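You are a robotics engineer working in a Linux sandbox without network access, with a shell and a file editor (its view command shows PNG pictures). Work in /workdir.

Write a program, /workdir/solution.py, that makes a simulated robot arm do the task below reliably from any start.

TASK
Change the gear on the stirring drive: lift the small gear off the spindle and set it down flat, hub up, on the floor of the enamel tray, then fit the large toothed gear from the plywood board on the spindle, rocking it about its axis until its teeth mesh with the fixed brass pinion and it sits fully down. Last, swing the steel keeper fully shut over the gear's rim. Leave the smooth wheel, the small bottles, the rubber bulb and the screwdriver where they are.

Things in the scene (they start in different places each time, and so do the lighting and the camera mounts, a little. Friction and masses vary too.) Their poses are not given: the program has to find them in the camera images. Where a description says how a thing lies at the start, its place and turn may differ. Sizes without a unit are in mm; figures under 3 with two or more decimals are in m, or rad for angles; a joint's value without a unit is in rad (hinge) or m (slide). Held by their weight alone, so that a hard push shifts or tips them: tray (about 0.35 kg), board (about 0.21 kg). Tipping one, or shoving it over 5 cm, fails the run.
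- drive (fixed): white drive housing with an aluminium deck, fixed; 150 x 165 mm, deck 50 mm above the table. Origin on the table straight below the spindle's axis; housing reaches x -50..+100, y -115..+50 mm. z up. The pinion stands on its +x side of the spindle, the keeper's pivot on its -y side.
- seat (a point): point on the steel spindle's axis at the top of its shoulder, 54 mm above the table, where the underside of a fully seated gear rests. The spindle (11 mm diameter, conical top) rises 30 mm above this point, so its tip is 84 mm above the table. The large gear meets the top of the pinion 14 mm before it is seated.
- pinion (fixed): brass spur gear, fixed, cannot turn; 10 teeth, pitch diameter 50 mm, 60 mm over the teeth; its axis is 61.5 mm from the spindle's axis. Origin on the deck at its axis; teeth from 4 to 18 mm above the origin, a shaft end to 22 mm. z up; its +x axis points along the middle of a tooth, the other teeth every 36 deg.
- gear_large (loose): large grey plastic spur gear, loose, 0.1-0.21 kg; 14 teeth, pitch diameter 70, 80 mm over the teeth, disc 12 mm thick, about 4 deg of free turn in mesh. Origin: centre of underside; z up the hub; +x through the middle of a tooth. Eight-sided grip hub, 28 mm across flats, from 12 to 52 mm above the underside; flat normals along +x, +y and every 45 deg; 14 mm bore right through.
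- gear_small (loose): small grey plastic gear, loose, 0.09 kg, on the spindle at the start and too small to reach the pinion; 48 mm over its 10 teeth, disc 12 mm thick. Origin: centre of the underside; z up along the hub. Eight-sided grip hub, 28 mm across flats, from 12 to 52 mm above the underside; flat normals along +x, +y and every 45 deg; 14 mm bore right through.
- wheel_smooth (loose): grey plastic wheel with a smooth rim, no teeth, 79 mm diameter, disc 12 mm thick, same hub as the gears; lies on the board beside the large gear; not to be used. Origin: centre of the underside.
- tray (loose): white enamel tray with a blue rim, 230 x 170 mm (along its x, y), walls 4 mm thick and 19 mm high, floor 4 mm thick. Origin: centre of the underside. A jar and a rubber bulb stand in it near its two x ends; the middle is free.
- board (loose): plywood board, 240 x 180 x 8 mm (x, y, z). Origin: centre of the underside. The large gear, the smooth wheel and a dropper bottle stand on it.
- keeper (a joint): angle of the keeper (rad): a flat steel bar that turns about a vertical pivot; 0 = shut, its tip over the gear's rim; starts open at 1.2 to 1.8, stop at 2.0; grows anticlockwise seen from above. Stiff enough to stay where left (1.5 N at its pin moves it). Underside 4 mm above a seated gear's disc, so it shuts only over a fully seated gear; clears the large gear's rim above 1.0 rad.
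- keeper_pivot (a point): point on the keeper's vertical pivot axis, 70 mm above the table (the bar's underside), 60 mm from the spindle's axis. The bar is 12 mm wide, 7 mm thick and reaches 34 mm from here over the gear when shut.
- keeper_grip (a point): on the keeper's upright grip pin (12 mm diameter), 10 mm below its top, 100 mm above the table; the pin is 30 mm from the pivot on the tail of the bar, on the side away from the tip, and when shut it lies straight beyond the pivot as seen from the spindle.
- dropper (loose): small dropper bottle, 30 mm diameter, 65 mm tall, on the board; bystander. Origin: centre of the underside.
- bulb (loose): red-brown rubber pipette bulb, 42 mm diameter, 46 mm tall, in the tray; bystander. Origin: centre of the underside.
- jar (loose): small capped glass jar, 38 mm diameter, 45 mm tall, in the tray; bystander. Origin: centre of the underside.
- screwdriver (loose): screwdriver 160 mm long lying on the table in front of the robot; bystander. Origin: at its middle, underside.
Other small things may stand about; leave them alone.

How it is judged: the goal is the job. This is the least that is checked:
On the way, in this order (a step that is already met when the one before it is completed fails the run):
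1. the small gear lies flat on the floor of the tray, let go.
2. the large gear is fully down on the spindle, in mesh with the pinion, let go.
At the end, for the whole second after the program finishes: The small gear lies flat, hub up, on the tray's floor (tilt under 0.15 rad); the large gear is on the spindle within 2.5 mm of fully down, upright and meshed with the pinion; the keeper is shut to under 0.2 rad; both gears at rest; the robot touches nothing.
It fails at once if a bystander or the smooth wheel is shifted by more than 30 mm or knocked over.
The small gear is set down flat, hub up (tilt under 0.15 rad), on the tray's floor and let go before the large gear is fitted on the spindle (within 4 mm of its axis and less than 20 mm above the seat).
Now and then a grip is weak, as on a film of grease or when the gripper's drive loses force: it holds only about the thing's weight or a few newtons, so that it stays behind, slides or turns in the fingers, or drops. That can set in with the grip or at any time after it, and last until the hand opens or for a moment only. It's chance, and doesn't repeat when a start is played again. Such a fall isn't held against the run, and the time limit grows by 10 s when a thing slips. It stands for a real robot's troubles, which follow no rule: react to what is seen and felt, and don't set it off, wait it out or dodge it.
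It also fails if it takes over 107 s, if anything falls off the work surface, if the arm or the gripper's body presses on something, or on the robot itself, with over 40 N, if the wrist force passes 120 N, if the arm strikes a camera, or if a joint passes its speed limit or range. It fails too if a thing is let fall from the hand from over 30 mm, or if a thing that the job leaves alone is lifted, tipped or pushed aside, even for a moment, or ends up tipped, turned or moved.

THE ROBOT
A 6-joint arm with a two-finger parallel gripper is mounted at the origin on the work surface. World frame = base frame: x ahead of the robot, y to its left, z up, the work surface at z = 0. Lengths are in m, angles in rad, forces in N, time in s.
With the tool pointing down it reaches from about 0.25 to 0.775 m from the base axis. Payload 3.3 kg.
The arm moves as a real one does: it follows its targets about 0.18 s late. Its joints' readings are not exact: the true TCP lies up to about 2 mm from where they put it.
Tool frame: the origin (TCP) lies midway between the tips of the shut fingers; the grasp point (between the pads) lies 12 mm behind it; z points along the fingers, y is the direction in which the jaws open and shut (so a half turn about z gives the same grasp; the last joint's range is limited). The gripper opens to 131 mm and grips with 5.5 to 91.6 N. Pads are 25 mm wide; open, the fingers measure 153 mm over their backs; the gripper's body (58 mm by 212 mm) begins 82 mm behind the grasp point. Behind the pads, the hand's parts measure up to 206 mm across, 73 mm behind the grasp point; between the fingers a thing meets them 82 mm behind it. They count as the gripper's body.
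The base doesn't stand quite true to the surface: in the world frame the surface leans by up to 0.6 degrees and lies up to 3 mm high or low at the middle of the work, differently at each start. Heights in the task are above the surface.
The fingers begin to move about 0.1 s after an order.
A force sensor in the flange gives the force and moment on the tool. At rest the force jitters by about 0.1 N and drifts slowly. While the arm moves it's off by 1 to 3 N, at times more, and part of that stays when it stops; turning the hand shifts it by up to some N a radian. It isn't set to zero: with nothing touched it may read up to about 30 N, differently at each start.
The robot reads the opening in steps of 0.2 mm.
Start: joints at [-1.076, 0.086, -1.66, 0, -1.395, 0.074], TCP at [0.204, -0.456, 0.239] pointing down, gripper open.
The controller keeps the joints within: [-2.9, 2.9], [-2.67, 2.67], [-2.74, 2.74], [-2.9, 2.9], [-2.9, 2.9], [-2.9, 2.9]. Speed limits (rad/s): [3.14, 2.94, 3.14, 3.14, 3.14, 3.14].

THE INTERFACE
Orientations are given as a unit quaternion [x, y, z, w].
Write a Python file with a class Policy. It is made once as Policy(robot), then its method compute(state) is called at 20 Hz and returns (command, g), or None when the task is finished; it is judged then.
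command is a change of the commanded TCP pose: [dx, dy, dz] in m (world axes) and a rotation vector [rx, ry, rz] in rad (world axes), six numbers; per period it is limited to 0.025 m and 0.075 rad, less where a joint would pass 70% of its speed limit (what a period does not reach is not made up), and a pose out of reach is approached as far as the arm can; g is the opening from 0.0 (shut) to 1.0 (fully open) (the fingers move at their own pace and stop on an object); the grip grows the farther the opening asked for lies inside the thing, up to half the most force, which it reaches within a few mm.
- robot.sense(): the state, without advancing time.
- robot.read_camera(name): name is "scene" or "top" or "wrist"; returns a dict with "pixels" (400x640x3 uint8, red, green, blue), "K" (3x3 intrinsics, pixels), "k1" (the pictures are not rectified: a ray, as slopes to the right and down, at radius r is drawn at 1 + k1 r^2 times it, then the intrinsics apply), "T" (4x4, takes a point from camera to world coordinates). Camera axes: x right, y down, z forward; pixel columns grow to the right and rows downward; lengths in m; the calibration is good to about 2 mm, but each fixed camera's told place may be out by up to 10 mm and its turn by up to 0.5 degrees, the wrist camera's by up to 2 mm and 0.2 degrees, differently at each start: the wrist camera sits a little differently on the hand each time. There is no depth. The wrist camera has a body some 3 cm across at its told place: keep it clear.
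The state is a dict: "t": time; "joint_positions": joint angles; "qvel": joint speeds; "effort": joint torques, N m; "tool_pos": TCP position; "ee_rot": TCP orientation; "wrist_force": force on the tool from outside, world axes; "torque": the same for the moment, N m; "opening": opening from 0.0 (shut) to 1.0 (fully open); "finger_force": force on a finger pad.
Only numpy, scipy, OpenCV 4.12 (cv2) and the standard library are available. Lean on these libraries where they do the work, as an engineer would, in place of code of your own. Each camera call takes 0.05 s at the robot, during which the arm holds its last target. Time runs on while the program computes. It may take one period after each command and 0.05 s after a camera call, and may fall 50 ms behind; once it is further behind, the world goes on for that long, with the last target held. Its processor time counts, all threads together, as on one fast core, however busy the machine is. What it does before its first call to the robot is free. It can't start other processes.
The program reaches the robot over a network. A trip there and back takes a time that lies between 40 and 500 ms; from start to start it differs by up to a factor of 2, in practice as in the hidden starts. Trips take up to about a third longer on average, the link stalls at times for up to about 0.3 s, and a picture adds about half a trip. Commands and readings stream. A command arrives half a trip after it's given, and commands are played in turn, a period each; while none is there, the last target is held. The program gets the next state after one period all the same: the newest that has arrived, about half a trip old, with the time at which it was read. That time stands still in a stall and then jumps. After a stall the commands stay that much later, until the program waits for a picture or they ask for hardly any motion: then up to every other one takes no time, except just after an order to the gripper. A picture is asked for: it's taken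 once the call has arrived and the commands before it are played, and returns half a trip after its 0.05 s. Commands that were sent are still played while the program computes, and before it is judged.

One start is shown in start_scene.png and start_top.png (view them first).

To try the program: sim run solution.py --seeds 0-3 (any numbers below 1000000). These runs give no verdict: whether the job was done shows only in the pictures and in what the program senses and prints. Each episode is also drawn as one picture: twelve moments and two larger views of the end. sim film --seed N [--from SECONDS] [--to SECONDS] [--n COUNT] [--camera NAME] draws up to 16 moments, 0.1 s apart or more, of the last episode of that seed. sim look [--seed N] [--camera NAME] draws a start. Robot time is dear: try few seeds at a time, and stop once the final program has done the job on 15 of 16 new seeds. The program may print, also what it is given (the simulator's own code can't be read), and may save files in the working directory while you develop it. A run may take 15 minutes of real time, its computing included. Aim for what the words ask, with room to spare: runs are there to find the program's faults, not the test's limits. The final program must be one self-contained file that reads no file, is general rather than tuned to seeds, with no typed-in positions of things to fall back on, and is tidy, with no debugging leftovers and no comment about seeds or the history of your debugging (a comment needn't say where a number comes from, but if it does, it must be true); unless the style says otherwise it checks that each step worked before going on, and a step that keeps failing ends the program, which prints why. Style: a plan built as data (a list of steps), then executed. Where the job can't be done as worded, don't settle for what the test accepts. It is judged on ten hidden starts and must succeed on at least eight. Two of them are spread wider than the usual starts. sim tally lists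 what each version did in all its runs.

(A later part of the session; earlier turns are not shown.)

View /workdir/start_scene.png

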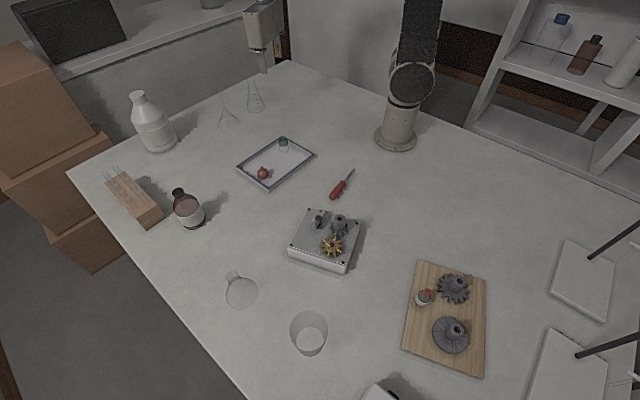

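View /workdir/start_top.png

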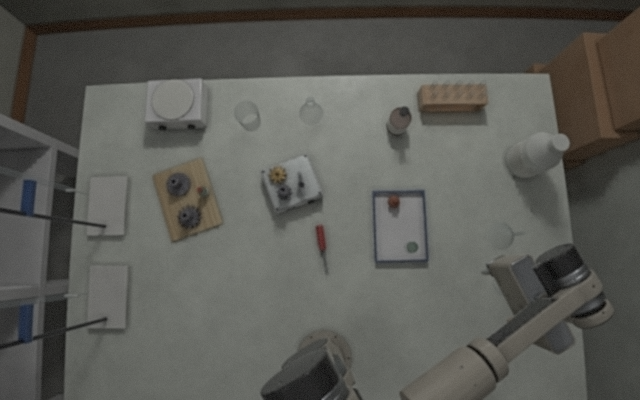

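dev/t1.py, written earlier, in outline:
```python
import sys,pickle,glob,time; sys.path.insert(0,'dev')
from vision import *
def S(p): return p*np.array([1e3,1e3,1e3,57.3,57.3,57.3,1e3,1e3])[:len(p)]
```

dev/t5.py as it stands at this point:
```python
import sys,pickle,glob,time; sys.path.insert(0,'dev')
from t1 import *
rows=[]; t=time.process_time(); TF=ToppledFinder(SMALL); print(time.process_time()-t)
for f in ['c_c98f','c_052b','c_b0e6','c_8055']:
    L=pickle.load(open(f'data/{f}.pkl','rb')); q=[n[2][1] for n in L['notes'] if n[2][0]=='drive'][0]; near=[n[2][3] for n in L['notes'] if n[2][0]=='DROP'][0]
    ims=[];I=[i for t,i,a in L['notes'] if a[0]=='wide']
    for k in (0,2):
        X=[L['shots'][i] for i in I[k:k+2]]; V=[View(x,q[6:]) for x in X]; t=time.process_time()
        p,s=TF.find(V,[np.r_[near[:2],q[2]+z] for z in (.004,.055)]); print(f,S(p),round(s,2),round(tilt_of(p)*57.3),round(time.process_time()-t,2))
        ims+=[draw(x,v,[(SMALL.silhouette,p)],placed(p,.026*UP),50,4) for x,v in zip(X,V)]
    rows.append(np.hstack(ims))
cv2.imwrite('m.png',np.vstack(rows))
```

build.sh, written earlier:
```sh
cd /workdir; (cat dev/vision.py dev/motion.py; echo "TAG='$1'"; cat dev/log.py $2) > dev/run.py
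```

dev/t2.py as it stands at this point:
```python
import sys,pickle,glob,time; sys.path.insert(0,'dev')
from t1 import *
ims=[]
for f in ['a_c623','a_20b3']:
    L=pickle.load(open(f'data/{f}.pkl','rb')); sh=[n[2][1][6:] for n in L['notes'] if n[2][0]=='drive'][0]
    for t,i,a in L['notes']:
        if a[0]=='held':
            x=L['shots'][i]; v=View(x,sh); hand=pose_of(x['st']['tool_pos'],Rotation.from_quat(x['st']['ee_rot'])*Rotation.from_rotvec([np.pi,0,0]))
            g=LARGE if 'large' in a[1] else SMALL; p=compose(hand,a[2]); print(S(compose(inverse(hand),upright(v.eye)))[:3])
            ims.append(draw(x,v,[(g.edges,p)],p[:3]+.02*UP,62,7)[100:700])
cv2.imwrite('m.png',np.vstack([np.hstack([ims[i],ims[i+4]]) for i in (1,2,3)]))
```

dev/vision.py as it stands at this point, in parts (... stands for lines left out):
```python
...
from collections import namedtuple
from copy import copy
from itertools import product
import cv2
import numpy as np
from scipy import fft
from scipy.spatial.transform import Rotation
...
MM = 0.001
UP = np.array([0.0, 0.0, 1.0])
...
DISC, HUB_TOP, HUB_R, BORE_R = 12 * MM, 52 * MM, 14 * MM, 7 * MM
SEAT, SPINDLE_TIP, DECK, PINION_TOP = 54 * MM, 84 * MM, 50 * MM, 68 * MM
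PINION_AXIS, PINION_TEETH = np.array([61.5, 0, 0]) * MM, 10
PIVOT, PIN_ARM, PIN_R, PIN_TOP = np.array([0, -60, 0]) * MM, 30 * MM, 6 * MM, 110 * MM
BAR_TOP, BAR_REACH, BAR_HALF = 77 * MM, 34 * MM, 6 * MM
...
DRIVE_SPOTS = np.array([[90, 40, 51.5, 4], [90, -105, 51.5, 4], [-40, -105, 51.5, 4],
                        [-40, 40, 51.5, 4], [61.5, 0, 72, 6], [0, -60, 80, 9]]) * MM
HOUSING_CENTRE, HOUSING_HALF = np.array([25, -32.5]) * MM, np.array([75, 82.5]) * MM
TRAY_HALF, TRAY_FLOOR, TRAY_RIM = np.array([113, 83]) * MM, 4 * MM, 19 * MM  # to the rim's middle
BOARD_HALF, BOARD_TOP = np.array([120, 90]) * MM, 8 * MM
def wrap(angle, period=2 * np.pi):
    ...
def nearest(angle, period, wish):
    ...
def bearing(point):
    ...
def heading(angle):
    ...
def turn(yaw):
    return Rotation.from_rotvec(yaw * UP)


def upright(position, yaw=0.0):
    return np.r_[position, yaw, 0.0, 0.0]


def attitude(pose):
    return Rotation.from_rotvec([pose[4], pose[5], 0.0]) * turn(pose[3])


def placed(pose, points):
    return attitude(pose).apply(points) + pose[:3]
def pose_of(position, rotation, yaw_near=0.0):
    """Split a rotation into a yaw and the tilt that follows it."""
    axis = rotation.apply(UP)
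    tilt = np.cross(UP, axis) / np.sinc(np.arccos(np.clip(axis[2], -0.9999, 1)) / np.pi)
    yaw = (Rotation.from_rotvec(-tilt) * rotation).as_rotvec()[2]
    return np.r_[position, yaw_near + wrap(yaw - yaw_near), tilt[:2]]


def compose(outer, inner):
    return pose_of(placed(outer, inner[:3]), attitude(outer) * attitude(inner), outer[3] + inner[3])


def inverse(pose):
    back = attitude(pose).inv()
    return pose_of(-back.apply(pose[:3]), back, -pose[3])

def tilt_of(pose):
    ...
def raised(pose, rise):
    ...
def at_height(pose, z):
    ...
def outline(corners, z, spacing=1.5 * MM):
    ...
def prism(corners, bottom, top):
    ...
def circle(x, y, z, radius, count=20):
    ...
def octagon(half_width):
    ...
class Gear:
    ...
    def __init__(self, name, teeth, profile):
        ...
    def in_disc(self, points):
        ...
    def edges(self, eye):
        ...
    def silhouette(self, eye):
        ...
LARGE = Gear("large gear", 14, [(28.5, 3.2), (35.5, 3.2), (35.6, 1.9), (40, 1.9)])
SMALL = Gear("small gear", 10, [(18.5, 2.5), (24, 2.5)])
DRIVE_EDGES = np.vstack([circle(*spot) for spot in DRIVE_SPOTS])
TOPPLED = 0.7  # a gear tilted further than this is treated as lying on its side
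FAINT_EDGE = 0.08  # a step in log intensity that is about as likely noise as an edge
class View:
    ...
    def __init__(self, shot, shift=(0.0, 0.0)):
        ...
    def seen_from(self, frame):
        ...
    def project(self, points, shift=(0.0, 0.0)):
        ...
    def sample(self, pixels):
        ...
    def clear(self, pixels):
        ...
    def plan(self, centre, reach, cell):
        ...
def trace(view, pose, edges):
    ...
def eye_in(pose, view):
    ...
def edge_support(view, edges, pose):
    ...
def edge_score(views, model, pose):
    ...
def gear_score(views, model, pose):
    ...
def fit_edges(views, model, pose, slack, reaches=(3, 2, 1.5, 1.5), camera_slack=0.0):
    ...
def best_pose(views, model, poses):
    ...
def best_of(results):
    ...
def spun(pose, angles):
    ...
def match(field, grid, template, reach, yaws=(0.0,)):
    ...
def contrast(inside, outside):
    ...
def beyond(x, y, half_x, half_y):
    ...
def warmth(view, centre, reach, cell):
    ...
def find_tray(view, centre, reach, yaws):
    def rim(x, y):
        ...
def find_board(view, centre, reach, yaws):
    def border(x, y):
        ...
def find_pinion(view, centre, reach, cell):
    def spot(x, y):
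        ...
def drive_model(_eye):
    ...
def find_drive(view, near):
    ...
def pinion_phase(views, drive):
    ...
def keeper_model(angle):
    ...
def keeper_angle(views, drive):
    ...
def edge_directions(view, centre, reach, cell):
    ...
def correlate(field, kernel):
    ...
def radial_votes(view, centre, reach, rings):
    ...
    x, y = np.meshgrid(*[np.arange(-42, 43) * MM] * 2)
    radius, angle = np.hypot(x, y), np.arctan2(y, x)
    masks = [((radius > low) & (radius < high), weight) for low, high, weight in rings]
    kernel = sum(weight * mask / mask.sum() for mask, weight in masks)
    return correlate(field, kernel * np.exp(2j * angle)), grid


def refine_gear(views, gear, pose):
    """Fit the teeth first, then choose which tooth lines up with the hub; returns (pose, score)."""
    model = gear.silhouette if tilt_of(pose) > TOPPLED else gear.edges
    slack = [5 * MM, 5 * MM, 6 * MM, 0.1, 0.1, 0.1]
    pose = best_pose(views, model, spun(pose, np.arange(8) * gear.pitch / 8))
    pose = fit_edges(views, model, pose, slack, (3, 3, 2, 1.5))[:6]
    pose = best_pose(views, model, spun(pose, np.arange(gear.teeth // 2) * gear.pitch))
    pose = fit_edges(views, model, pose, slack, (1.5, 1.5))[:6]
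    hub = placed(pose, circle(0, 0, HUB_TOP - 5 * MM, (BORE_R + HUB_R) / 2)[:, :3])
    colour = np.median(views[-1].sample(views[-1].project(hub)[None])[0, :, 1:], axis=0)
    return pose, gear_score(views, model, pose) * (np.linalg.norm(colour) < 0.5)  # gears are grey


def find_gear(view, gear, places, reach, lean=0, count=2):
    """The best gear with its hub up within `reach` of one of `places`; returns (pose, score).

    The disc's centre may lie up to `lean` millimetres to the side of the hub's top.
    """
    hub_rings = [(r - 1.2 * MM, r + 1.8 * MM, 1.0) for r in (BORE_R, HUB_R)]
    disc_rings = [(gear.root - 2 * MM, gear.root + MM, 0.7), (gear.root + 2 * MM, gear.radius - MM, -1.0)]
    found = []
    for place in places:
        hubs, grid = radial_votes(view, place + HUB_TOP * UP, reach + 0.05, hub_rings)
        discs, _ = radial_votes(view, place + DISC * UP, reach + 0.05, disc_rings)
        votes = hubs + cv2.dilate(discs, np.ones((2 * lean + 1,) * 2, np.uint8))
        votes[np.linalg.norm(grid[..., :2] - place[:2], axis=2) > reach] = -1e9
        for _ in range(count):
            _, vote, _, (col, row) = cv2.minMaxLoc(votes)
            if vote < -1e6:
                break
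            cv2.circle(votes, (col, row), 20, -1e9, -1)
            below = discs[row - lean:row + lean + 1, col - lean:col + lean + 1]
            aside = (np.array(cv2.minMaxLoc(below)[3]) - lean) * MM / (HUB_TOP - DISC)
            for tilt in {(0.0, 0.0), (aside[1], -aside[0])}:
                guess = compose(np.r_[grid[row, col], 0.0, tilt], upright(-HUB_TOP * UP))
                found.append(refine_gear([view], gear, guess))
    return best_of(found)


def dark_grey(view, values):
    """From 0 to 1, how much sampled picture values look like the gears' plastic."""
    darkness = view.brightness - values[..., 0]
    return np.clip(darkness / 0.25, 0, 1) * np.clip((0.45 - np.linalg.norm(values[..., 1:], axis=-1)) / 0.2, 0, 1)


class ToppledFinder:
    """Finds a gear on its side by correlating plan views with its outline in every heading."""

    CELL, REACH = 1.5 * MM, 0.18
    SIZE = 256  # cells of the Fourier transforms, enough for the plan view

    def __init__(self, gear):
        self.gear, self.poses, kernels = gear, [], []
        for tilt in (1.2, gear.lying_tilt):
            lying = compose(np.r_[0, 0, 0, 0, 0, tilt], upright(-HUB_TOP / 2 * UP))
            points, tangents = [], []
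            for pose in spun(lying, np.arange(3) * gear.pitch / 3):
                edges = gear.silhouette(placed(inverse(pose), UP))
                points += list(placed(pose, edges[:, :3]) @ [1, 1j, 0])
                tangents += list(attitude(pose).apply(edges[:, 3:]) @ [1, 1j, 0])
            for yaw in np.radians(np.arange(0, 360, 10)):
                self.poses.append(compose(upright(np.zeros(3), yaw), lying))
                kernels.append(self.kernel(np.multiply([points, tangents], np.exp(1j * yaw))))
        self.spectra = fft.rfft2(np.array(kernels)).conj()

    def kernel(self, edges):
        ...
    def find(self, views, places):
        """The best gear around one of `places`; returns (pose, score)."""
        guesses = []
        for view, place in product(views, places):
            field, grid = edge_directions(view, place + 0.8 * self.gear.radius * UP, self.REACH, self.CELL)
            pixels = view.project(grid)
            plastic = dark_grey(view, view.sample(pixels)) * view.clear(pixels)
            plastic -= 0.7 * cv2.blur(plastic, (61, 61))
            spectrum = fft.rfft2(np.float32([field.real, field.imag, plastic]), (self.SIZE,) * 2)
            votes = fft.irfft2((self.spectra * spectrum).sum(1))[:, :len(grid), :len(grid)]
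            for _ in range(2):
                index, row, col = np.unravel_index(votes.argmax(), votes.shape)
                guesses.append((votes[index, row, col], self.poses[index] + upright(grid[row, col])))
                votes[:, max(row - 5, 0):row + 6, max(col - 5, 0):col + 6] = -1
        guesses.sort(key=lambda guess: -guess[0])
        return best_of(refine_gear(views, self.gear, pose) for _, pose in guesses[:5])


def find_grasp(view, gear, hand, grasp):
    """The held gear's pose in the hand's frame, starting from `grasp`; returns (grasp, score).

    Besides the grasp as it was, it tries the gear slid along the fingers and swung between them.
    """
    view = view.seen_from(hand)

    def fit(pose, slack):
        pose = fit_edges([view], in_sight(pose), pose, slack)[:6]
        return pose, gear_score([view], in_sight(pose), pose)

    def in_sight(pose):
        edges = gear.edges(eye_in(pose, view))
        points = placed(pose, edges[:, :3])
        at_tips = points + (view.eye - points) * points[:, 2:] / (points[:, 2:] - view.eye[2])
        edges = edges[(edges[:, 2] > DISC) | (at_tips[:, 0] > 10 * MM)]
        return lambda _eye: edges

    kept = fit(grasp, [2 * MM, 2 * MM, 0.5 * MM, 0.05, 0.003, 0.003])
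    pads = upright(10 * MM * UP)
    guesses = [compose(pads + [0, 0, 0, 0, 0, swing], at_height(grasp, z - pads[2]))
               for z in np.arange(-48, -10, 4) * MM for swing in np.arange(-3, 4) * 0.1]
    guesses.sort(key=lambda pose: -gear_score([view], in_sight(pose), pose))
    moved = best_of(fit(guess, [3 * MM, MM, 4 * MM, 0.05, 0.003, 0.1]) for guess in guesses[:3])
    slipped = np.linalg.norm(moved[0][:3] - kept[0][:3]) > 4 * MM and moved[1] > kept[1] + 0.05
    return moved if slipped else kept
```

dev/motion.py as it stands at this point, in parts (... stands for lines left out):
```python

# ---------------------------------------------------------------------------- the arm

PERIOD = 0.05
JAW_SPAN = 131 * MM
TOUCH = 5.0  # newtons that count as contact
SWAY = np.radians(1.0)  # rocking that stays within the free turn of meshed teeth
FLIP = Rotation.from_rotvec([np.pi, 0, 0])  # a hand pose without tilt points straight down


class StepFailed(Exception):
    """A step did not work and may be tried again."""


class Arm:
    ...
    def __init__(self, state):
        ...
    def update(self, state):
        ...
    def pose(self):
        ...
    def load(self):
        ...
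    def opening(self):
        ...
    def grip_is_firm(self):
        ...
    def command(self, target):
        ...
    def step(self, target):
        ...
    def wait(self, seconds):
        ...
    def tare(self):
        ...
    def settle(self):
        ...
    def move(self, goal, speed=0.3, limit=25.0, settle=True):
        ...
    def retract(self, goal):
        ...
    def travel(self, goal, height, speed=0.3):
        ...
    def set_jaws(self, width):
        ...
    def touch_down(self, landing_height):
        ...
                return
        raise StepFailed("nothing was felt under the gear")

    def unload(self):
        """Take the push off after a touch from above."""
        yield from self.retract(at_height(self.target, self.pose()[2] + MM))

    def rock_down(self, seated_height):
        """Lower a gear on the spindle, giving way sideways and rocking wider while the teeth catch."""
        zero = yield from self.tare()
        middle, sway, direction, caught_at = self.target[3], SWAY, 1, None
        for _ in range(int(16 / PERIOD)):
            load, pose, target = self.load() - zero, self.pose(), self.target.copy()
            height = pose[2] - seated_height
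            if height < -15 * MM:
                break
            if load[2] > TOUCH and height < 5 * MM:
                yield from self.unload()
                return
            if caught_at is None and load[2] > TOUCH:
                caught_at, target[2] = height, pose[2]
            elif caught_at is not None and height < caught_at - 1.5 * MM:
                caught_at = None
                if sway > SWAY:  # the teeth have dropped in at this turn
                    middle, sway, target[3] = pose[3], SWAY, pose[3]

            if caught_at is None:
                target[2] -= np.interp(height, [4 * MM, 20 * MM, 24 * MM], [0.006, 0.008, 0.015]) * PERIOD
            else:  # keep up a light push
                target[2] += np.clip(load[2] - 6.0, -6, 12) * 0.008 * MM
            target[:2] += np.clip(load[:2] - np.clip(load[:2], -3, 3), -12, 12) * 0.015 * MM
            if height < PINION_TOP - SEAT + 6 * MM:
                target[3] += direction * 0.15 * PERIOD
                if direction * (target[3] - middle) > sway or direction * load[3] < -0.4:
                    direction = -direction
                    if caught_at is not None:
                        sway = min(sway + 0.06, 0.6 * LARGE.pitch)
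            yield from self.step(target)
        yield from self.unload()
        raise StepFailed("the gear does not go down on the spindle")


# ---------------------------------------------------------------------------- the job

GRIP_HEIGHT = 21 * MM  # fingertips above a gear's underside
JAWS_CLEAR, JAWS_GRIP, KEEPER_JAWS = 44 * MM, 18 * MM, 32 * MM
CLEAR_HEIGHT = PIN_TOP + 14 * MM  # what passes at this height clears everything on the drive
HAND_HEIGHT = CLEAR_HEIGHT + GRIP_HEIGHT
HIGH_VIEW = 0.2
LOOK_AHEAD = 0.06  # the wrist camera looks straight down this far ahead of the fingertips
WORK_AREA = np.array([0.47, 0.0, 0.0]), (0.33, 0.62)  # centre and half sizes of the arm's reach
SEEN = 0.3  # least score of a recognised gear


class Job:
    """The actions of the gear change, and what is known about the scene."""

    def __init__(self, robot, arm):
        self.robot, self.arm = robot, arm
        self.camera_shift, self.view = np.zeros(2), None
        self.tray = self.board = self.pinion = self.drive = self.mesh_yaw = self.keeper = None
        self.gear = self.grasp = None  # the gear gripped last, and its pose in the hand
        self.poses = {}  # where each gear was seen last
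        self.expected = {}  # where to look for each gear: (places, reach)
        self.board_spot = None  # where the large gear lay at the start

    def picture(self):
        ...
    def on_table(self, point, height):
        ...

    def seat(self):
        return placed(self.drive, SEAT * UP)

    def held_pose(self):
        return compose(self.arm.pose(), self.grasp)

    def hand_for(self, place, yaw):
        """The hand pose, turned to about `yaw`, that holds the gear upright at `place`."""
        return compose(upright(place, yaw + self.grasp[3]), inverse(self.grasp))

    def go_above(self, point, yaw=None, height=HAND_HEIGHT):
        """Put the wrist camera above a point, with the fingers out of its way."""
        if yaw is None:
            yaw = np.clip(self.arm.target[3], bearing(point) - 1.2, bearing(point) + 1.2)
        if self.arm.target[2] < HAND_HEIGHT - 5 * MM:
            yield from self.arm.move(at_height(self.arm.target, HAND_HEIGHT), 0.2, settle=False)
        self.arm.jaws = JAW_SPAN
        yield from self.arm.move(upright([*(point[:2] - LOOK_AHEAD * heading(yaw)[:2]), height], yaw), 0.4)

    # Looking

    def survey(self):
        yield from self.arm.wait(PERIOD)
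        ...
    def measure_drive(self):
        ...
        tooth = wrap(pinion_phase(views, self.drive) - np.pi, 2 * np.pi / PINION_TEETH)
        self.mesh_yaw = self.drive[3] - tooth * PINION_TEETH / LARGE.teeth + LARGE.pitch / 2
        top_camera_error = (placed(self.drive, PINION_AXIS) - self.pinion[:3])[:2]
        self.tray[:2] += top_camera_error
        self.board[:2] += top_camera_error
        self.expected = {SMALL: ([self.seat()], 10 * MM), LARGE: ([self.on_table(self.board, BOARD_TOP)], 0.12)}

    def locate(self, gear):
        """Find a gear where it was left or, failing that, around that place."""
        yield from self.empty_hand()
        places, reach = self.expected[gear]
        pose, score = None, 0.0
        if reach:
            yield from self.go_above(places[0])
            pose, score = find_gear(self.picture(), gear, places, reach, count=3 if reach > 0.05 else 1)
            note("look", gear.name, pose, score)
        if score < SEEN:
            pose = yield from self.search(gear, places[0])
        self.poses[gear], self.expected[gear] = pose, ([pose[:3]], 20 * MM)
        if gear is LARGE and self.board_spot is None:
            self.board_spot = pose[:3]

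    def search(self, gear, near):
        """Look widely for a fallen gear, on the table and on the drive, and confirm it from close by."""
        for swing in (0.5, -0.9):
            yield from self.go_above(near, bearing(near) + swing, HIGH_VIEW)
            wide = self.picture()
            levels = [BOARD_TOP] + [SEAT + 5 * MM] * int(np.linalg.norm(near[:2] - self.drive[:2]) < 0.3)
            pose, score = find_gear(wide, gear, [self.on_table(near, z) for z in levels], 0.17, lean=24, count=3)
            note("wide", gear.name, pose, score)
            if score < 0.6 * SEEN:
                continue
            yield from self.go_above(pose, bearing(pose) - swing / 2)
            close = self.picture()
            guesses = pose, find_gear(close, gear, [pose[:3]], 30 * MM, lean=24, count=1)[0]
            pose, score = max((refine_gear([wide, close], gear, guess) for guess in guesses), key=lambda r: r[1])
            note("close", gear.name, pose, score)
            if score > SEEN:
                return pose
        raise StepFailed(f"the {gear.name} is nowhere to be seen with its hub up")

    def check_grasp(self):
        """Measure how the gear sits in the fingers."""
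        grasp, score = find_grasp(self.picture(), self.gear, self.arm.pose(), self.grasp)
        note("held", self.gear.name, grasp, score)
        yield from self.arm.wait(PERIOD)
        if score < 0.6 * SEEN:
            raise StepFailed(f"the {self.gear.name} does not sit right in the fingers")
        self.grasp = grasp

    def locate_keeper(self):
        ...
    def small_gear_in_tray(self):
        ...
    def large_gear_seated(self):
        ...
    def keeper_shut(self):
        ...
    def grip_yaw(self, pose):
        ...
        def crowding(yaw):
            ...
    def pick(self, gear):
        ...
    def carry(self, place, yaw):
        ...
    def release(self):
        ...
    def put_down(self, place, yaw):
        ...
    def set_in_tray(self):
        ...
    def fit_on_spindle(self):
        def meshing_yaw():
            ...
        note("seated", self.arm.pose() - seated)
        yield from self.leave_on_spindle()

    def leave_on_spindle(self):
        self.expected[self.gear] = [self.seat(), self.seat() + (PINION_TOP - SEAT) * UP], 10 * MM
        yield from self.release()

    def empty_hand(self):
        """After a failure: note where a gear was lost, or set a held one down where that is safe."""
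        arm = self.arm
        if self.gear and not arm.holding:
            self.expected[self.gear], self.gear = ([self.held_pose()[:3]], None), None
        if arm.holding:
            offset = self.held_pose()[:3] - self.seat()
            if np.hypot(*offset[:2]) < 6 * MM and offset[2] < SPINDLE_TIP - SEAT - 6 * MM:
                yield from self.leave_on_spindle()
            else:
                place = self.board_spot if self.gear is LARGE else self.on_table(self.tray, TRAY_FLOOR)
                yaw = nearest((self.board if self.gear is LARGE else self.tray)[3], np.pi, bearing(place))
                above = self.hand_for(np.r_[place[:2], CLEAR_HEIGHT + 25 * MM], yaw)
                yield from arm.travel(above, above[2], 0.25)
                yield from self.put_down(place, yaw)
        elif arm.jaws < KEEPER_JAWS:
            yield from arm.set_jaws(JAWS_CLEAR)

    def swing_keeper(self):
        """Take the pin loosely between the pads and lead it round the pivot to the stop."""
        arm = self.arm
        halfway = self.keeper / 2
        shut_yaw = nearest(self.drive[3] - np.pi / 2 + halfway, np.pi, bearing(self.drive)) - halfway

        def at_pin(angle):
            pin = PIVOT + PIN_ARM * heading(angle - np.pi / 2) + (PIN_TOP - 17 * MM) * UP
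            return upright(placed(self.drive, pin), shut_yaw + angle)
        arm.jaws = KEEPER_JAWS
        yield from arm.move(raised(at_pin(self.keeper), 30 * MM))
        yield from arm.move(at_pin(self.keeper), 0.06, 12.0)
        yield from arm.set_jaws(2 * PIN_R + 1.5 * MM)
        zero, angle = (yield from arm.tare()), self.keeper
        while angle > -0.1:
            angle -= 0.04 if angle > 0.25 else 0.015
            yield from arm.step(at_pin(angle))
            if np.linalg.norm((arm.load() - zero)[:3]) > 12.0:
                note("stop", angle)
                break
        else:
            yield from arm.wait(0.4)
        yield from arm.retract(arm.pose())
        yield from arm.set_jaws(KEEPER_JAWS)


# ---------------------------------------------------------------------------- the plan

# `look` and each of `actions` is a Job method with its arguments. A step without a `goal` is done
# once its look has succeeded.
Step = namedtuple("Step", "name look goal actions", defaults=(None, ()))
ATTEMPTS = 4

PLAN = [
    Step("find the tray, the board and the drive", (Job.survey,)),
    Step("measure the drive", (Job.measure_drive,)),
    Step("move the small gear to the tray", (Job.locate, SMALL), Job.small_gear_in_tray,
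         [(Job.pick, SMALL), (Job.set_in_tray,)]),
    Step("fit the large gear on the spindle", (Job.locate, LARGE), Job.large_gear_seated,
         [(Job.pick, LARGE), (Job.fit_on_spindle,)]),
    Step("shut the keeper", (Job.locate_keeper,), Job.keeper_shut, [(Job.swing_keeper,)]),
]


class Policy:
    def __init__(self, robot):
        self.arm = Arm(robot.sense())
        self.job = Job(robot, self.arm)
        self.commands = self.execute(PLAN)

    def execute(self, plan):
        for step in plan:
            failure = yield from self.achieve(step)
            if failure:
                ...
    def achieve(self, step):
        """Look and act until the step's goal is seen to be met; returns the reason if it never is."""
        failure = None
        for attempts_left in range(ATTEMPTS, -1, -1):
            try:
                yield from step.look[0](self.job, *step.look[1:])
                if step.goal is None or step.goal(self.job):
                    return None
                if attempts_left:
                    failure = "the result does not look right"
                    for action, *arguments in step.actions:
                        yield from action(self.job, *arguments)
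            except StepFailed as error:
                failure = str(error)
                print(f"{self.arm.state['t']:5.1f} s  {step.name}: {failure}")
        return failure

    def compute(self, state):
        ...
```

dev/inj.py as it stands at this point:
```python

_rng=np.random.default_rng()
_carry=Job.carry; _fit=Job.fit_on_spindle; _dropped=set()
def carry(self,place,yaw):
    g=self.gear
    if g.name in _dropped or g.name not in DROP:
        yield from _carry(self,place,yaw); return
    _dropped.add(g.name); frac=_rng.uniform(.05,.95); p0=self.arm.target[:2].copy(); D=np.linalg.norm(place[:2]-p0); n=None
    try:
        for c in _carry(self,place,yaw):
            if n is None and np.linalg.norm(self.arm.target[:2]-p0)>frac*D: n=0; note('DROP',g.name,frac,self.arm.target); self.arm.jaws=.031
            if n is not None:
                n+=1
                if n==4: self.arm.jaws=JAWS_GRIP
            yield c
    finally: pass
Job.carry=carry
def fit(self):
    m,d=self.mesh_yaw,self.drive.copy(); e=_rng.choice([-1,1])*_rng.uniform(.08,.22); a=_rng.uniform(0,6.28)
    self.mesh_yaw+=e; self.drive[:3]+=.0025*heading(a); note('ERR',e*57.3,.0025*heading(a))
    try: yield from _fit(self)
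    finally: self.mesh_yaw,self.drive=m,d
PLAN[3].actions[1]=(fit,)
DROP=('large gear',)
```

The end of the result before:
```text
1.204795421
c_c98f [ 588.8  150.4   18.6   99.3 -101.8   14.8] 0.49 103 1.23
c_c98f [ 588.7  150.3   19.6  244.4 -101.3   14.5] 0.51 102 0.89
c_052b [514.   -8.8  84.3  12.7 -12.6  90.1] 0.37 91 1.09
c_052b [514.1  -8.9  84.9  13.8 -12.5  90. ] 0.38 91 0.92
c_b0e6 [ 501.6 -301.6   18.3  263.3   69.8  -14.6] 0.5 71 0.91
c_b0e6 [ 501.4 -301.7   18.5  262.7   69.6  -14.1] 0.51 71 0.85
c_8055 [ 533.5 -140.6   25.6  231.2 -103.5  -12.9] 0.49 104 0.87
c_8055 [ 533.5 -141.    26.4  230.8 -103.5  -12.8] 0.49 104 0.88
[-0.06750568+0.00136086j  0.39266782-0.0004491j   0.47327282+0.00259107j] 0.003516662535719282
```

```bash
cd /workdir; cat > dev/t6.py <<'E'
import sys,pickle,glob,time; sys.path.insert(0,'dev')
from t1 import *
import vision
TF=ToppledFinder(SMALL); rg=vision.refine_gear
def spy(views,g,p):
    r=rg(views,g,p); pts=placed(r[0],np.vstack([circle(0,0,z,.009,8)[:,:3] for z in (.006,.018,.028,.038,.047)]))
    print('   ',S(p)[:3],S(r[0]),round(r[1],2),np.array([(dark_grey(v,v.sample(v.project(pts)[None])).mean(),np.median(v.brightness-v.sample(v.project(pts)[None])[...,0])) for v in views]).round(2).tolist()); return r
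vision.refine_gear=spy
for f in ['c_c98f','c_052b','c_b0e6','c_8055']:
    L=pickle.load(open(f'data/{f}.pkl','rb')); q=[n[2][1] for n in L['notes'] if n[2][0]=='drive'][0]; near=[n[2][3] for n in L['notes'] if n[2][0]=='DROP'][0]
    I=[i for t,i,a in L['notes'] if a[0]=='wide']; V=[View(L['shots'][i],q[6:]) for i in I[:2]]; print(f)
    TF.find(V,[np.r_[near[:2],q[2]+z] for z in (.004,.059)])
E
python3 dev/t6.py | sed 's/000000[0-9]*//g; s/999999[0-9]*//g'
```

```text
c_c98f
    [587.5 151.1  26.2] [ 588.8  150.4   18.6   99.3 -101.8   14.8] 0.49 [[1.0, 0.6399999856948853], [1.0, 0.62]]
    [589.  151.1  26.2] [ 588.8  150.4   18.5   99.5 -101.7   14.7] 0.49 [[1.0, 0.6399999856948853], [1.0, 0.62]]
    [586.  146.6  81.2] [588.5 148.5  54.6  75.2 -96.   18.1] 0.23 [[1.0, 0.6499999761581421], [1.0, 0.6600000262260437]]
    [589.  151.1  81.2] [588.4 149.7  72.8  80.  -91.2  17.1] 0.2 [[1.0, 0.62], [0.9800000190734863, 0.62]]
    [609.9 158.3  26.2] [ 610.8  157.2   18.6  249.1 -100.1   -2.4] 0.22 [[1.0, 0.5], [1.0, 0.5]]
c_052b
    [519.1 -30.8  87.2] [518.6 -29.2  81.8   9.1 -12.8  95.3] 0.29 [[1.0, 0.46], [1.0, 0.46]]
    [517.6 -30.8  87.2] [518.6 -28.8  76.1  23.2 -14.4  94.2] 0.21 [[1.0, 0.46], [1.0, 0.46]]
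    [516.1  -8.3  87.2] [514.3  -8.7  83.8  13.7 -12.6  90.9] 0.37 [[0.8500000238418579, 0.6600000262260437], [0.7900000214576721, 0.6]]
    [516.1  -8.3  87.2] [514.3  -8.7  83.8  13.7 -12.6  90.9] 0.37 [[0.8500000238418579, 0.6600000262260437], [0.7900000214576721, 0.6]]
    [523.6 -29.3  32.2] [523.7 -28.   11.9 156.4 -15.9  98.5] 0.18 [[1.0, 0.46], [1.0, 0.46]]
c_b0e6
    [ 564.9 -149.5   84.6] [ 566.1 -147.4   80.1  518.6   32.3   99.8] 0.13 [[1.0, 0.36000001430511475], [0.99, 0.62]]
    [ 501.3 -302.3   13.9] [ 501.6 -301.6   18.3  263.3   69.8  -14.6] 0.5 [[0.7200000286102295, 0.44999998807907104], [0.7900000214576721, 0.34]]
    [ 501.5 -296.8   29.6] [ 501.  -296.9   32.4  267.5  102.1  -16.4] 0.29 [[0.68, 0.36000001430511475], [0.7200000286102295, 0.31]]
    [ 575.8 -120.7   29.6] [ 575.9 -117.2   24.   344.8   19.7   92.3] 0.29 [[1.0, 0.34], [1.0, 0.62]]
    [ 561.9 -167.1   84.6] [ 560.1 -170.    85.    84.2   -2.2   95.7] 0.19 [[1.0, 0.38999998569488525], [0.99, 0.62]]
c_8055
    [ 534.1 -140.7   30.6] [ 533.5 -140.6   25.6  231.2 -103.5  -12.9] 0.49 [[1.0, 0.49], [1.0, 0.47999998927116394]]
    [ 517.8 -142.6   30.6] [ 517.6 -138.9   27.6  193.1 -112.1   -1.5] 0.21 [[1.0, 0.56], [1.0, 0.550000011920929]]
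    [ 529.6 -160.2   85.6] [ 529.1 -159.8   79.9  116.  -103.2  -16.9] 0.16 [[1.0, 0.49], [1.0, 0.46]]
    [ 532.6 -139.2   30.6] [ 533.5 -140.8   25.7  231.  -103.3  -12.8] 0.49 [[1.0, 0.49], [1.0, 0.47999998927116394]]
    [ 517.8 -141.1   30.6] [ 517.3 -137.8   28.2  194.4 -114.8   -0.5] 0.21 [[1.0, 0.56], [1.0, 0.5400000214576721]]
```

```bash
cd /workdir; python3 - <<'E'
v=open('dev/vision.py').read()
a=v.index("def dark_grey"); b=v.index("class ToppledFinder")
v=v[:a]+v[b:]
v=v.replace('''            plastic = dark_grey(view, view.sample(pixels)) * view.clear(pixels)
''','''            values = view.sample(pixels)
            plastic = np.clip((view.brightness - values[..., 0]) / 0.25, 0, 1) * greyness(values) * view.clear(pixels)
''')
a=v.index("def refine_gear"); b=v.index("def find_gear")
v=v[:a]+'''def greyness(values):
    """From 0 to 1, how colourless sampled picture values are, as the gears' plastic is."""
    return np.clip((0.5 - np.linalg.norm(values[..., 1:], axis=-1)) / 0.2, 0, 1)


def refine_gear(views, gear, pose):
    """Fit the teeth first, then choose which tooth lines up with the hub; returns (pose, score)."""
    lying = tilt_of(pose) > TOPPLED
    model, slack = gear.silhouette if lying else gear.edges, [5 * MM, 5 * MM, 6 * MM, 0.1, 0.1, 0.1]
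    pose = best_pose(views, model, spun(pose, np.arange(8) * gear.pitch / 8))
    pose = fit_edges(views, model, pose, slack, (3, 3, 2, 1.5))[:6]
    pose = best_pose(views, model, spun(pose, np.arange(gear.teeth // 2) * gear.pitch))
    pose = fit_edges(views, model, pose, slack, (1.5, 1.5))[:6]
    heights = np.linspace(5 * MM, HUB_TOP - 5 * MM, 5) if lying else [HUB_TOP]
    inside = placed(pose, np.vstack([circle(0, 0, z, (BORE_R + HUB_R) / 2)[:, :3] for z in heights]))
    grey = np.mean([greyness(view.sample(view.project(inside)[None])) for view in views])
    return pose, gear_score(views, model, pose) * grey ** 2


'''+v[b:]
v=v.replace('''def attitude(''','''def leaning(angle):
    """A turn about y that leans the z axis towards +x."""
    return np.r_[np.zeros(5), angle]


def attitude(''')
v=v.replace("compose(np.r_[0, 0, 0, 0, 0, tilt],","compose(leaning(tilt),").replace("pads + [0, 0, 0, 0, 0, swing]","pads + leaning(swing)")
v=v.replace('''def compose(outer, inner):
    return pose_of(placed(outer, inner[:3]), attitude(outer) * attitude(inner), outer[3] + inner[3])
''','''def compose(outer, *rest):
    """Chain poses, each given in the frame of the one before."""
    for inner in rest:
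        outer = pose_of(placed(outer, inner[:3]), attitude(outer) * attitude(inner), outer[3] + inner[3])
    return outer
''')
open('dev/vision.py','w').write(v)

s=open('dev/motion.py').read()
a=s.index('    def rock_down'); b=s.index('# ---------------------------------------------------------------------------- the job')
s=s[:a]+'''    def rock_down(self, seated_height):
        """Lower a gear on the spindle, giving way sideways and rocking wider while the teeth catch."""
        zero = yield from self.tare()
        middle, sway, direction = self.target[3], SWAY, 1
        caught_at, caught_for = None, 0.0
        for _ in range(int(20 / PERIOD)):
            load, pose, target = self.load() - zero, self.pose(), self.target.copy()
            height, twist = pose[2] - seated_height, -direction * load[3]
            at_pinion = height < PINION_TOP - SEAT + 7 * MM
            if load[2] > TOUCH and height < 5 * MM:
                yield from self.unload()
                return
            if height < -15 * MM or caught_for > (9.0 if at_pinion else 3.0):
                break

            if caught_at is None:
                if load[2] > TOUCH:
                    caught_at, target[2] = height, pose[2] - 0.5 * MM
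            elif height < caught_at - 2.5 * MM or twist > FLANK_MOMENT:  # a tooth has found a gap
                if sway > SWAY:
                    middle = target[3] = pose[3] - direction * 2 * SWAY * (twist > FLANK_MOMENT)
                caught_at, sway = None, SWAY
            caught_for = 0.0 if caught_at is None else caught_for + PERIOD

            if caught_at is None:
                target[2] -= np.interp(height, [4 * MM, 20 * MM, 24 * MM], [0.006, 0.008, 0.015]) * PERIOD
            else:  # keep up a light push
                target[2] += (0.002 * (load[2] > 22.0) - 0.003 * (load[2] < 7.0)) * PERIOD
            target[:2] += np.clip(load[:2] - np.clip(load[:2], -3, 3), -12, 12) * 0.015 * MM
            if at_pinion:
                target[3] += direction * 0.15 * PERIOD
                if direction * (target[3] - middle) > sway:
                    direction = -direction
                    if caught_at is not None:
                        sway = min(sway + 0.1, 0.6 * LARGE.pitch)
            yield from self.step(target)
        yield from self.unload()
        raise StepFailed("the gear does not go down on the spindle")


'''+s[b:]
s=s.replace("FLIP = Rot","FLANK_MOMENT = 0.35  # newton metres that tell a tooth's flank from friction on its top\nFLIP = Rot")
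a=s.index('    def locate(self'); b=s.index('    def check_grasp')
s=s[:a]+'''    def locate(self, gear):
        """Find a gear where it was left or, failing that, around that place."""
        yield from self.empty_hand()
        places, reach = self.expected[gear]
        pose, score = None, 0.0
        if reach:
            yield from self.go_above(places[0])
            first = self.picture()
            pose, score = find_gear(first, gear, places, reach, count=3 if reach > 0.05 else 1)
            note("look", gear.name, pose, score)
            if score > SEEN and np.linalg.norm(pose[:2] - first.eye[:2]) > 30 * MM:
                yield from self.go_above(pose)
                pose, score = refine_gear([first, self.picture()], gear, pose)
                note("again", gear.name, pose, score)
        if score < SEEN:
            pose = yield from self.search(gear, places[0])
        self.poses[gear], self.expected[gear] = pose, ([pose[:3]], 20 * MM)
        if gear is LARGE and self.board_spot is None:
            self.board_spot = pose[:3]

    def search(self, gear, near):
        """Look from two sides for a fallen gear, upright or not, on the table or on the drive."""
        views, places = [], [self.on_table(near, BOARD_TOP)]
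        if np.linalg.norm(near[:2] - self.drive[:2]) < 0.25:
            places.append(self.on_table(near, SEAT + 5 * MM))
        for swing in (0.6, -0.6):
            yield from self.go_above(near, bearing(near) + swing, HIGH_VIEW)
            views.append(self.picture())
        pose, score = best_of(refine_gear(views, gear, find_gear(view, gear, places, 0.17, lean=24)[0])
                              for view in views)
        note("wide", gear.name, pose, score)
        if score < SEEN:
            pose, score = best_of([(pose, score), self.toppled[gear].find(views, places)])
            note("lying", gear.name, pose, score)
        if score < 0.8 * SEEN:
            raise StepFailed(f"the {gear.name} is nowhere to be seen")
        return pose

'''+s[b:]
s=s.replace('''    def __init__(self, robot, arm):
        self.robot, self.arm = robot, arm
''','''    def __init__(self, robot):
        self.toppled = {gear: ToppledFinder(gear) for gear in (SMALL, LARGE)}
        self.robot, self.arm = robot, Arm(robot.sense())
''').replace('''        self.arm = Arm(robot.sense())
        self.job = Job(robot, self.arm)
''','''        self.job = Job(robot)
        self.arm = self.job.arm
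''')
a=s.index('    def hand_for'); b=s.index('    def go_above')
s=s[:a]+'''    def hand_for(self, place, yaw):
        """The hand pose, turned to about `yaw`, that stands the held gear at `place`.

        A gear held across its hub is stood on its rim instead, steeply enough to drop onto its base.
        """
        pose = upright(place, yaw + self.grasp[3])
        if tilt_of(self.grasp) > TOPPLED:
            rim = upright([self.gear.radius, 0, 0])
            pose = compose(pose, rim, leaning(ON_RIM), inverse(rim))
        return compose(pose, inverse(self.grasp))

'''+s[b:]
a=s.index('    def pick'); b=s.index('    def carry')
s=s[:a]+'''    def grip_and_lift(self, gear, hand, grasp, jaws):
        """Come down the fingers' axis to `hand`, close on the hub and lift the gear clear."""
        arm, above = self.arm, compose(hand, upright(45 * MM * UP))
        arm.jaws = jaws
        yield from arm.travel(above, max(above[2], CLEAR_HEIGHT))
        yield from arm.move(hand, 0.06, 12.0)
        yield from arm.set_jaws(JAWS_GRIP)
        note("gripped", arm.opening(), arm.state["finger_force"], hand)
        if not 2 * HUB_R - 2 * MM < arm.opening() < 2 * HUB_R + 9 * MM:
            raise StepFailed("the fingers did not close on the hub")
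        if not arm.grip_is_firm():
            raise StepFailed("the grip is weak")
        arm.holding, self.gear, self.grasp = True, gear, grasp
        yield from arm.move(raised(arm.target, 35 * MM), 0.06, settle=False)
        yield from arm.move(upright([*arm.target[:2], HAND_HEIGHT], hand[3]))

    def pick(self, gear):
        pose = self.poses[gear]
        if tilt_of(pose) > TOPPLED:
            raise StepFailed(f"the {gear.name} lies on its side")
        hand = compose(pose, upright(GRIP_HEIGHT * UP))
        hand[3] = self.grip_yaw(pose)
        if tilt_of(hand) < 0.07:
            hand = upright(placed(hand, 15 * MM * UP) - 15 * MM * UP, hand[3])
        yield from self.grip_and_lift(gear, hand, upright(-GRIP_HEIGHT * UP, pose[3] - hand[3]), JAWS_CLEAR)
        yield from self.check_grasp()
        if not self.arm.grip_is_firm() or self.grasp[2] < -GRIP_HEIGHT - 6 * MM:
            yield from self.put_down(pose[:3], hand[3])
            raise StepFailed("the grip was giving way, so the gear was put back")

    def stand_up(self, gear):
        """If the gear has toppled, take it across its hub and stand it on a free spot."""
        pose = self.poses[gear]
        if tilt_of(pose) <= TOPPLED:
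            return
        across = min(tilt_of(pose), ACROSS)
        yaw = bearing(pose) + np.clip(wrap(bearing(attitude(pose).apply(UP)) - bearing(pose)), -2.7, 2.7)
        on_hub, past_axis = upright(34 * MM * UP), upright(-6 * MM * UP)
        hand = compose(upright(placed(pose, on_hub[:3]), yaw), leaning(tilt_of(pose) - across), past_axis)
        grasp = compose(inverse(past_axis), leaning(across), inverse(on_hub))
        yield from self.grip_and_lift(gear, hand, grasp, JAWS_CLEAR + 8 * MM)
        yield from self.set_aside()
        yield from self.locate(gear)

'''+s[b:]
a=s.index('    def empty_hand'); b=s.index('    def swing_keeper')
s=s[:a]+'''    def set_aside(self):
        """Put the held gear on a spot known to be free: the tray's middle or its place on the board."""
        place = self.board_spot if self.gear is LARGE else self.on_table(self.tray, TRAY_FLOOR)
        yaw = nearest((self.board if self.gear is LARGE else self.tray)[3], np.pi, bearing(place))
        if tilt_of(self.grasp) > TOPPLED:  # the hand leans towards the open middle of the table
            yaw = bearing(place) + 1.2 * np.sign(place[1])
        above = self.hand_for(np.r_[place[:2], CLEAR_HEIGHT + 10 * MM], yaw)
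        yield from self.arm.travel(above, above[2], 0.25)
        yield from self.put_down(place, yaw)

    def empty_hand(self):
        """After a failure: note where a gear was lost, or put a held one down where that is safe."""
        if self.arm.holding:
            offset = self.held_pose()[:3] - self.seat()
            on_spindle = np.hypot(*offset[:2]) < 6 * MM and offset[2] < SPINDLE_TIP - SEAT - 6 * MM
            yield from self.leave_on_spindle() if on_spindle else self.set_aside()
            return
        if self.gear:
            lost_at = self.held_pose()[:3]
            if np.linalg.norm(lost_at[:2] - self.poses[self.gear][:2]) > 20 * MM:
                self.expected[self.gear] = [lost_at], None
            self.gear = None
        if self.arm.jaws < KEEPER_JAWS:
            yield from self.arm.set_jaws(JAWS_CLEAR)

'''+s[b:]
s=s.replace("SEEN = 0.3","ACROSS = np.radians(85)  # greatest angle between the fingers and the hub of a toppled gear\nON_RIM = np.radians(30)  # a tilt from which both gears drop back onto their base\nSEEN = 0.3")
s=s.replace("[(Job.pick, SMALL),","[(Job.stand_up, SMALL), (Job.pick, SMALL),").replace("[(Job.pick, LARGE),","[(Job.stand_up, LARGE), (Job.pick, LARGE),")
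s=s.replace('''                        yield from action(self.job, *arguments)
''','''                        yield from action(self.job, *arguments)
                        if step.goal(self.job):
                            return None
''')
s=s.replace("# where to look for each gear: (places, reach)","# where to look for each gear: (places, reach), without a reach if lost")
open('dev/motion.py','w').write(s)
i=open('dev/inj.py').read().replace("actions[1]=","actions[2]=").replace("DROP=('large gear',)","DROP=('small gear',)")
open('dev/inj.py','w').write(i)
E
python3 dev/t5.py; sh dev/build.sh e dev/inj.py; sim run dev/run.py --seeds 19-22 | grep -v -e survey -e 'done: [fm][ie][na]'
```

```text
11.108342324999999
c_c98f [ 588.8  150.4   18.6   99.3 -101.8   14.8] 0.49 103 1.48
c_c98f [ 588.7  150.3   19.6  244.4 -101.3   14.5] 0.51 102 1.62
c_052b [518.2 -29.3  82.9   9.6 -12.4  93.7] 0.32 95 0.88
c_052b [514.1  -8.9  84.9  13.8 -12.5  90. ] 0.31 91 0.81
c_b0e6 [ 501.6 -301.6   18.3  263.3   69.8  -14.6] 0.5 71 0.78
c_b0e6 [ 501.4 -301.7   18.5  262.7   69.6  -14.1] 0.51 71 0.82
c_8055 [ 533.5 -140.6   25.6  231.2 -103.5  -12.9] 0.49 104 0.83
c_8055 [ 533.5 -141.    26.4  230.8 -103.5  -12.8] 0.49 104 0.84
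seed 19: ran (103.42 s, 4.28 s of it while the program computed)
  peaks (forces smoothed over 0.04 s; joint_speed as a share of its limit): {'wrist_N': 21.72, 'joint_speed': 0.43}
  printed:
    log e_3761
    6.5 drive [568.6  56.1   0.4 329.3   0.1  -0.2   0.3  -0.7] 0.8549
    8.0 look small gear [567.8  56.1  54.2 126.7   1.   -0.6] 0.4111
    11.9 gripped 0.0276 45.7958 [567.5  55.4  75.2  -8.3   0.    0. ]
    13.9 held small gear [ -0.1   0.6 -21.1 135.3   0.   -0. ] 0.4951
    14.8 DROP small gear 0.0936 [554.1  96.  145.   -7.4  -0.    0. ]
     16.3 s  move the small gear to the tray: the gear slipped out of the fingers
    21.4 wide small gear [575.3  42.   54.6 141.1 -31.3 -12.3] 0.1181
    21.4 lying small gear [438.9 138.5  20.4 171.2 -41.6 -93.4] 0.5398
    31.9 gripped 0.0288 45.6662 [410.2 151.3   7.5 156.   -7.  -15.7]
    41.1 touch [440.9 440.8  19.8 113.3 -27.3 -11.7] [441.5 436.8   4.9]
    44.3 look small gear [443.  434.4   5.9 130.4   0.7  -0.2] 0.431
     44.3 s  done: move the small gear to the tray
    47.9 look large gear [ 348.  -251.3    5.1   59.3    0.6   -0.3] 0.4467
    49.5 again large gear [ 348.2 -251.7    5.9   59.4    0.6   -0.5] 0.415
    54.9 gripped 0.0276 45.7694 [ 347.9 -252.1   26.9  -30.6    0.     0. ]
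    57.0 held large gear [  0.1   0.8 -21.3  90.5   0.1   0.1] 0.5729
    57.5 ERR -7.3441 [2.4 0.5 0. ]
    60.5 held large gear [  0.2   1.2 -21.3  90.3   0.1   0.1] 0.5157
    67.9 seated [-0.7 -0.1  0.6  0.6 -0.1 -0.2]
    71.6 look large gear [569.3  56.3  54.9  52.1   0.4  -0.3] 0.5105
    75.6 gripped 0.0276 45.7803 [569.1  56.   75.9 -37.9   0.    0. ]
    77.5 held large gear [ -0.1   0.3 -21.   90.5   0.    0. ] 0.5073
    78.0 ERR -9.3359 [2.4 0.8 0. ]
    78.8 held large gear [  0.1   0.5 -21.1  90.4   0.1   0.1] 0.5054
    88.0 seated [-2.5  0.1  0.3  2.7  0.  -0. ]
    90.1 look large gear [568.3  56.7  54.8  52.3   0.5  -0.2] 0.5249
     90.1 s  done: fit the large gear on the spindle
    91.6 keeper 1.4 0.2843
    101.5 keeper -0.0 0.3923
    101.5 s  done: shut the keeper
seed 20: ran (74.33 s, 3.32 s of it while the program computed)
  peaks (forces smoothed over 0.04 s; joint_speed as a share of its limit): {'wrist_N': 23.7, 'joint_speed': 0.55}
  printed:
    log e_5332
    5.6 drive [486.7 -58.    1.9   1.3  -0.1  -0.1  -0.6  -0.6] 0.8087
    7.1 look small gear [486.2 -58.1  55.6  99.8   0.2  -0.5] 0.5272
    10.5 gripped 0.0276 45.788 [485.9 -58.2  76.6   9.7   0.    0. ]
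    12.4 held small gear [ -0.5   0.8 -21.2  90.3  -0.   -0. ] 0.607
    14.1 DROP small gear 0.7862 [ 404.2 -277.1  145.2    1.9    0.     0. ]
     15.2 s  move the small gear to the tray: the gear slipped out of the fingers
    19.1 wide small gear [ 454.3 -340.6   47.3  168.6   -2.8   -6.1] 0.0787
    19.1 lying small gear [ 388.5 -338.4   31.2  287.   103.3   -2.9] 0.4917
    25.7 gripped 0.0288 45.798 [ 387.6 -369.6   17.6  -91.6   18.4   -0.5]
    34.8 touch [ 383.5 -332.4   15.6 -109.3   28.1   -9.8] [ 384.2 -328.6    6.3]
    38.1 look small gear [ 387.8 -327.1    4.1   89.     0.1   -0.6] 0.5884
     38.1 s  done: move the small gear to the tray
    41.3 look large gear [522.5 299.4   6.   73.9   0.4   0.2] 0.5165
    42.8 again large gear [522.9 298.8   8.   73.7   0.2   0.1] 0.5367
    47.6 gripped 0.0276 45.7931 [523.  298.7  29.   28.7   0.    0. ]
    49.7 held large gear [ -0.7   0.7 -21.4  44.9   0.    0.1] 0.7088
    50.1 ERR 5.5491 [ 2.4 -0.8  0. ]
    52.8 held large gear [ -0.4   0.6 -21.7  44.9  -0.    0.1] 0.6826
    60.3 seated [-1.9 -0.3 -0.1 -3.9 -0.  -0.1]
    62.3 look large gear [487.2 -58.6  55.4  54.9   0.   -0.2] 0.5701
     62.3 s  done: fit the large gear on the spindle
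    63.7 keeper 1.375 0.4245
    72.6 keeper -0.0 0.4404
     72.6 s  done: shut the keeper
seed 21: ran (68.37 s, 1.21 s of it while the program computed)
  peaks (forces smoothed over 0.04 s; joint_speed as a share of its limit): {'wrist_N': 35.15, 'joint_speed': 0.45}
  printed:
    log e_fb5c
    5.4 drive [465.6 -42.1   3.3 331.5  -0.    0.2  -1.    0.2] 0.7933
    6.7 look small gear [465.6 -42.2  56.5  32.9  -0.6   0.5] 0.5255
    10.4 gripped 0.0279 1.9533 [465.9 -41.8  77.5 -12.1   0.    0. ]
     10.4 s  move the small gear to the tray: the grip is weak
    12.4 look small gear [465.6 -41.2  56.2  32.6  -0.3   0.8] 0.5126
    15.9 gripped 0.0276 45.7881 [466.1 -41.   77.2 -12.4   0.    0. ]
    17.8 held small gear [ -0.3   1.2 -21.2  44.9  -0.    0.1] 0.4976
    18.8 DROP small gear 0.2146 [ 455.9 -115.9  145.    -9.7    0.    -0. ]
    20.8 held small gear [ -0.1   0.7 -46.7  43.7  -0.    0.1] 0.1324
     21.2 s  move the small gear to the tray: the small gear does not sit right in the fingers
    24.5 touch [ 422.  -381.1   30.2   44.9   -0.2   -0.4] [ 419.6 -379.5    7.4]
    26.7 look small gear [ 417.4 -376.7    7.1   53.8   -0.5    0.4] 0.5209
     26.7 s  done: move the small gear to the tray
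    30.6 look large gear [359.  365.5   8.4 112.2  -0.5   0.8] 0.5015
    32.0 again large gear [359.3 365.4   9.6 112.2  -0.4   0.8] 0.5226
    36.8 gripped 0.0276 45.767 [359.9 365.7  30.6  67.2   0.    0. ]
    38.9 held large gear [ -1.    1.1 -21.3  45.2   0.1   0.2] 0.5297
    39.3 ERR 9.2798 [2.5 0.2 0. ]
    42.4 held large gear [ -0.4   0.7 -21.5  45.    0.1   0.3] 0.6037
    53.3 seated [-2.4 -0.6 -0.7 -4.8 -0.1 -0. ]
    55.4 look large gear [465.4 -42.1  57.2 177.5  -0.1   0.7] 0.5723
     55.4 s  done: fit the large gear on the spindle
    56.7 keeper 1.775 0.4306
    66.6 keeper -0.0 0.5345
     66.6 s  done: shut the keeper
seed 22: ran (84.33 s, 4.53 s of it while the program computed)
  peaks (forces smoothed over 0.04 s; joint_speed as a share of its limit): {'wrist_N': 16.14, 'joint_speed': 0.44}
  printed:
    log e_0461
    6.0 drive [567.2  41.7  -2.2  10.3   0.1   0.1  -0.8  -0.8] 0.832
    7.2 look small gear [567.2  41.6  50.5  30.4  -0.2   0.2] 0.5845
    10.8 gripped 0.0276 45.8001 [567.3  41.7  71.5  30.4   0.    0. ]
    12.7 held small gear [ -0.9   0.8 -21.1  -0.1  -0.    0. ] 0.502
    13.7 DROP small gear 0.1337 [546.2  94.4 145.   26.3   0.   -0. ]
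     14.7 s  move the small gear to the tray: the gear slipped out of the fingers
    18.6 wide small gear [476.4 239.4  12.5 277.3  19.9   9.7] 0.1199
    18.6 lying small gear [483.6 241.5  20.2 408.4 100.1  22.7] 0.4749
    26.7 gripped 0.0288 45.7877 [490.5 210.9   7.  -77.2  17.2   3.9]
    38.5 touch [410.7 432.3  10.8 114.8 -27.1 -12.4] [411.7 428.7   2.7]
    41.7 look small gear [411.5 423.4  -0.7 133.5   0.    0.7] 0.5792
     41.7 s  done: move the small gear to the tray
    45.2 look large gear [ 345.2 -333.5    6.6   87.1    0.     0.3] 0.4828
    46.7 again large gear [ 345.8 -333.6    8.2   87.1    0.     0.1] 0.5334
    51.8 gripped 0.0279 4.2698 [ 345.9 -333.7   29.2  -47.9    0.     0. ]
     51.8 s  fit the large gear on the spindle: the grip is weak
    54.2 look large gear [ 346.7 -333.3    8.    87.2   -0.2    0.2] 0.5698
    58.0 gripped 0.0276 45.7993 [ 346.8 -333.2   29.   -47.8    0.     0. ]
    60.0 held large gear [ -0.6   0.6 -21.5 135.    0.    0.2] 0.6383
    60.4 ERR -6.8695 [-1.6  1.9  0. ]
    63.5 held large gear [ -0.2   1.1 -21.7 135.   -0.    0.2] 0.5955
    70.3 seated [ 1.6 -0.1  0.1  1.6  0.  -0.1]
    72.5 look large gear [567.1  43.1  51.9 138.3   0.1   0.2] 0.5653
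     72.5 s  done: fit the large gear on the spindle
    73.8 keeper 1.525 0.4197
    82.6 keeper -0.025 0.3877
     82.6 s  done: shut the keeper
seed 19 drawn, picture: /workdir/pics/film_25_19.png
seed 20 drawn, picture: /workdir/pics/film_25_20.png
seed 21 drawn, picture: /workdir/pics/film_25_21.png
seed 22 drawn, picture: /workdir/pics/film_25_22.png
4 run
```

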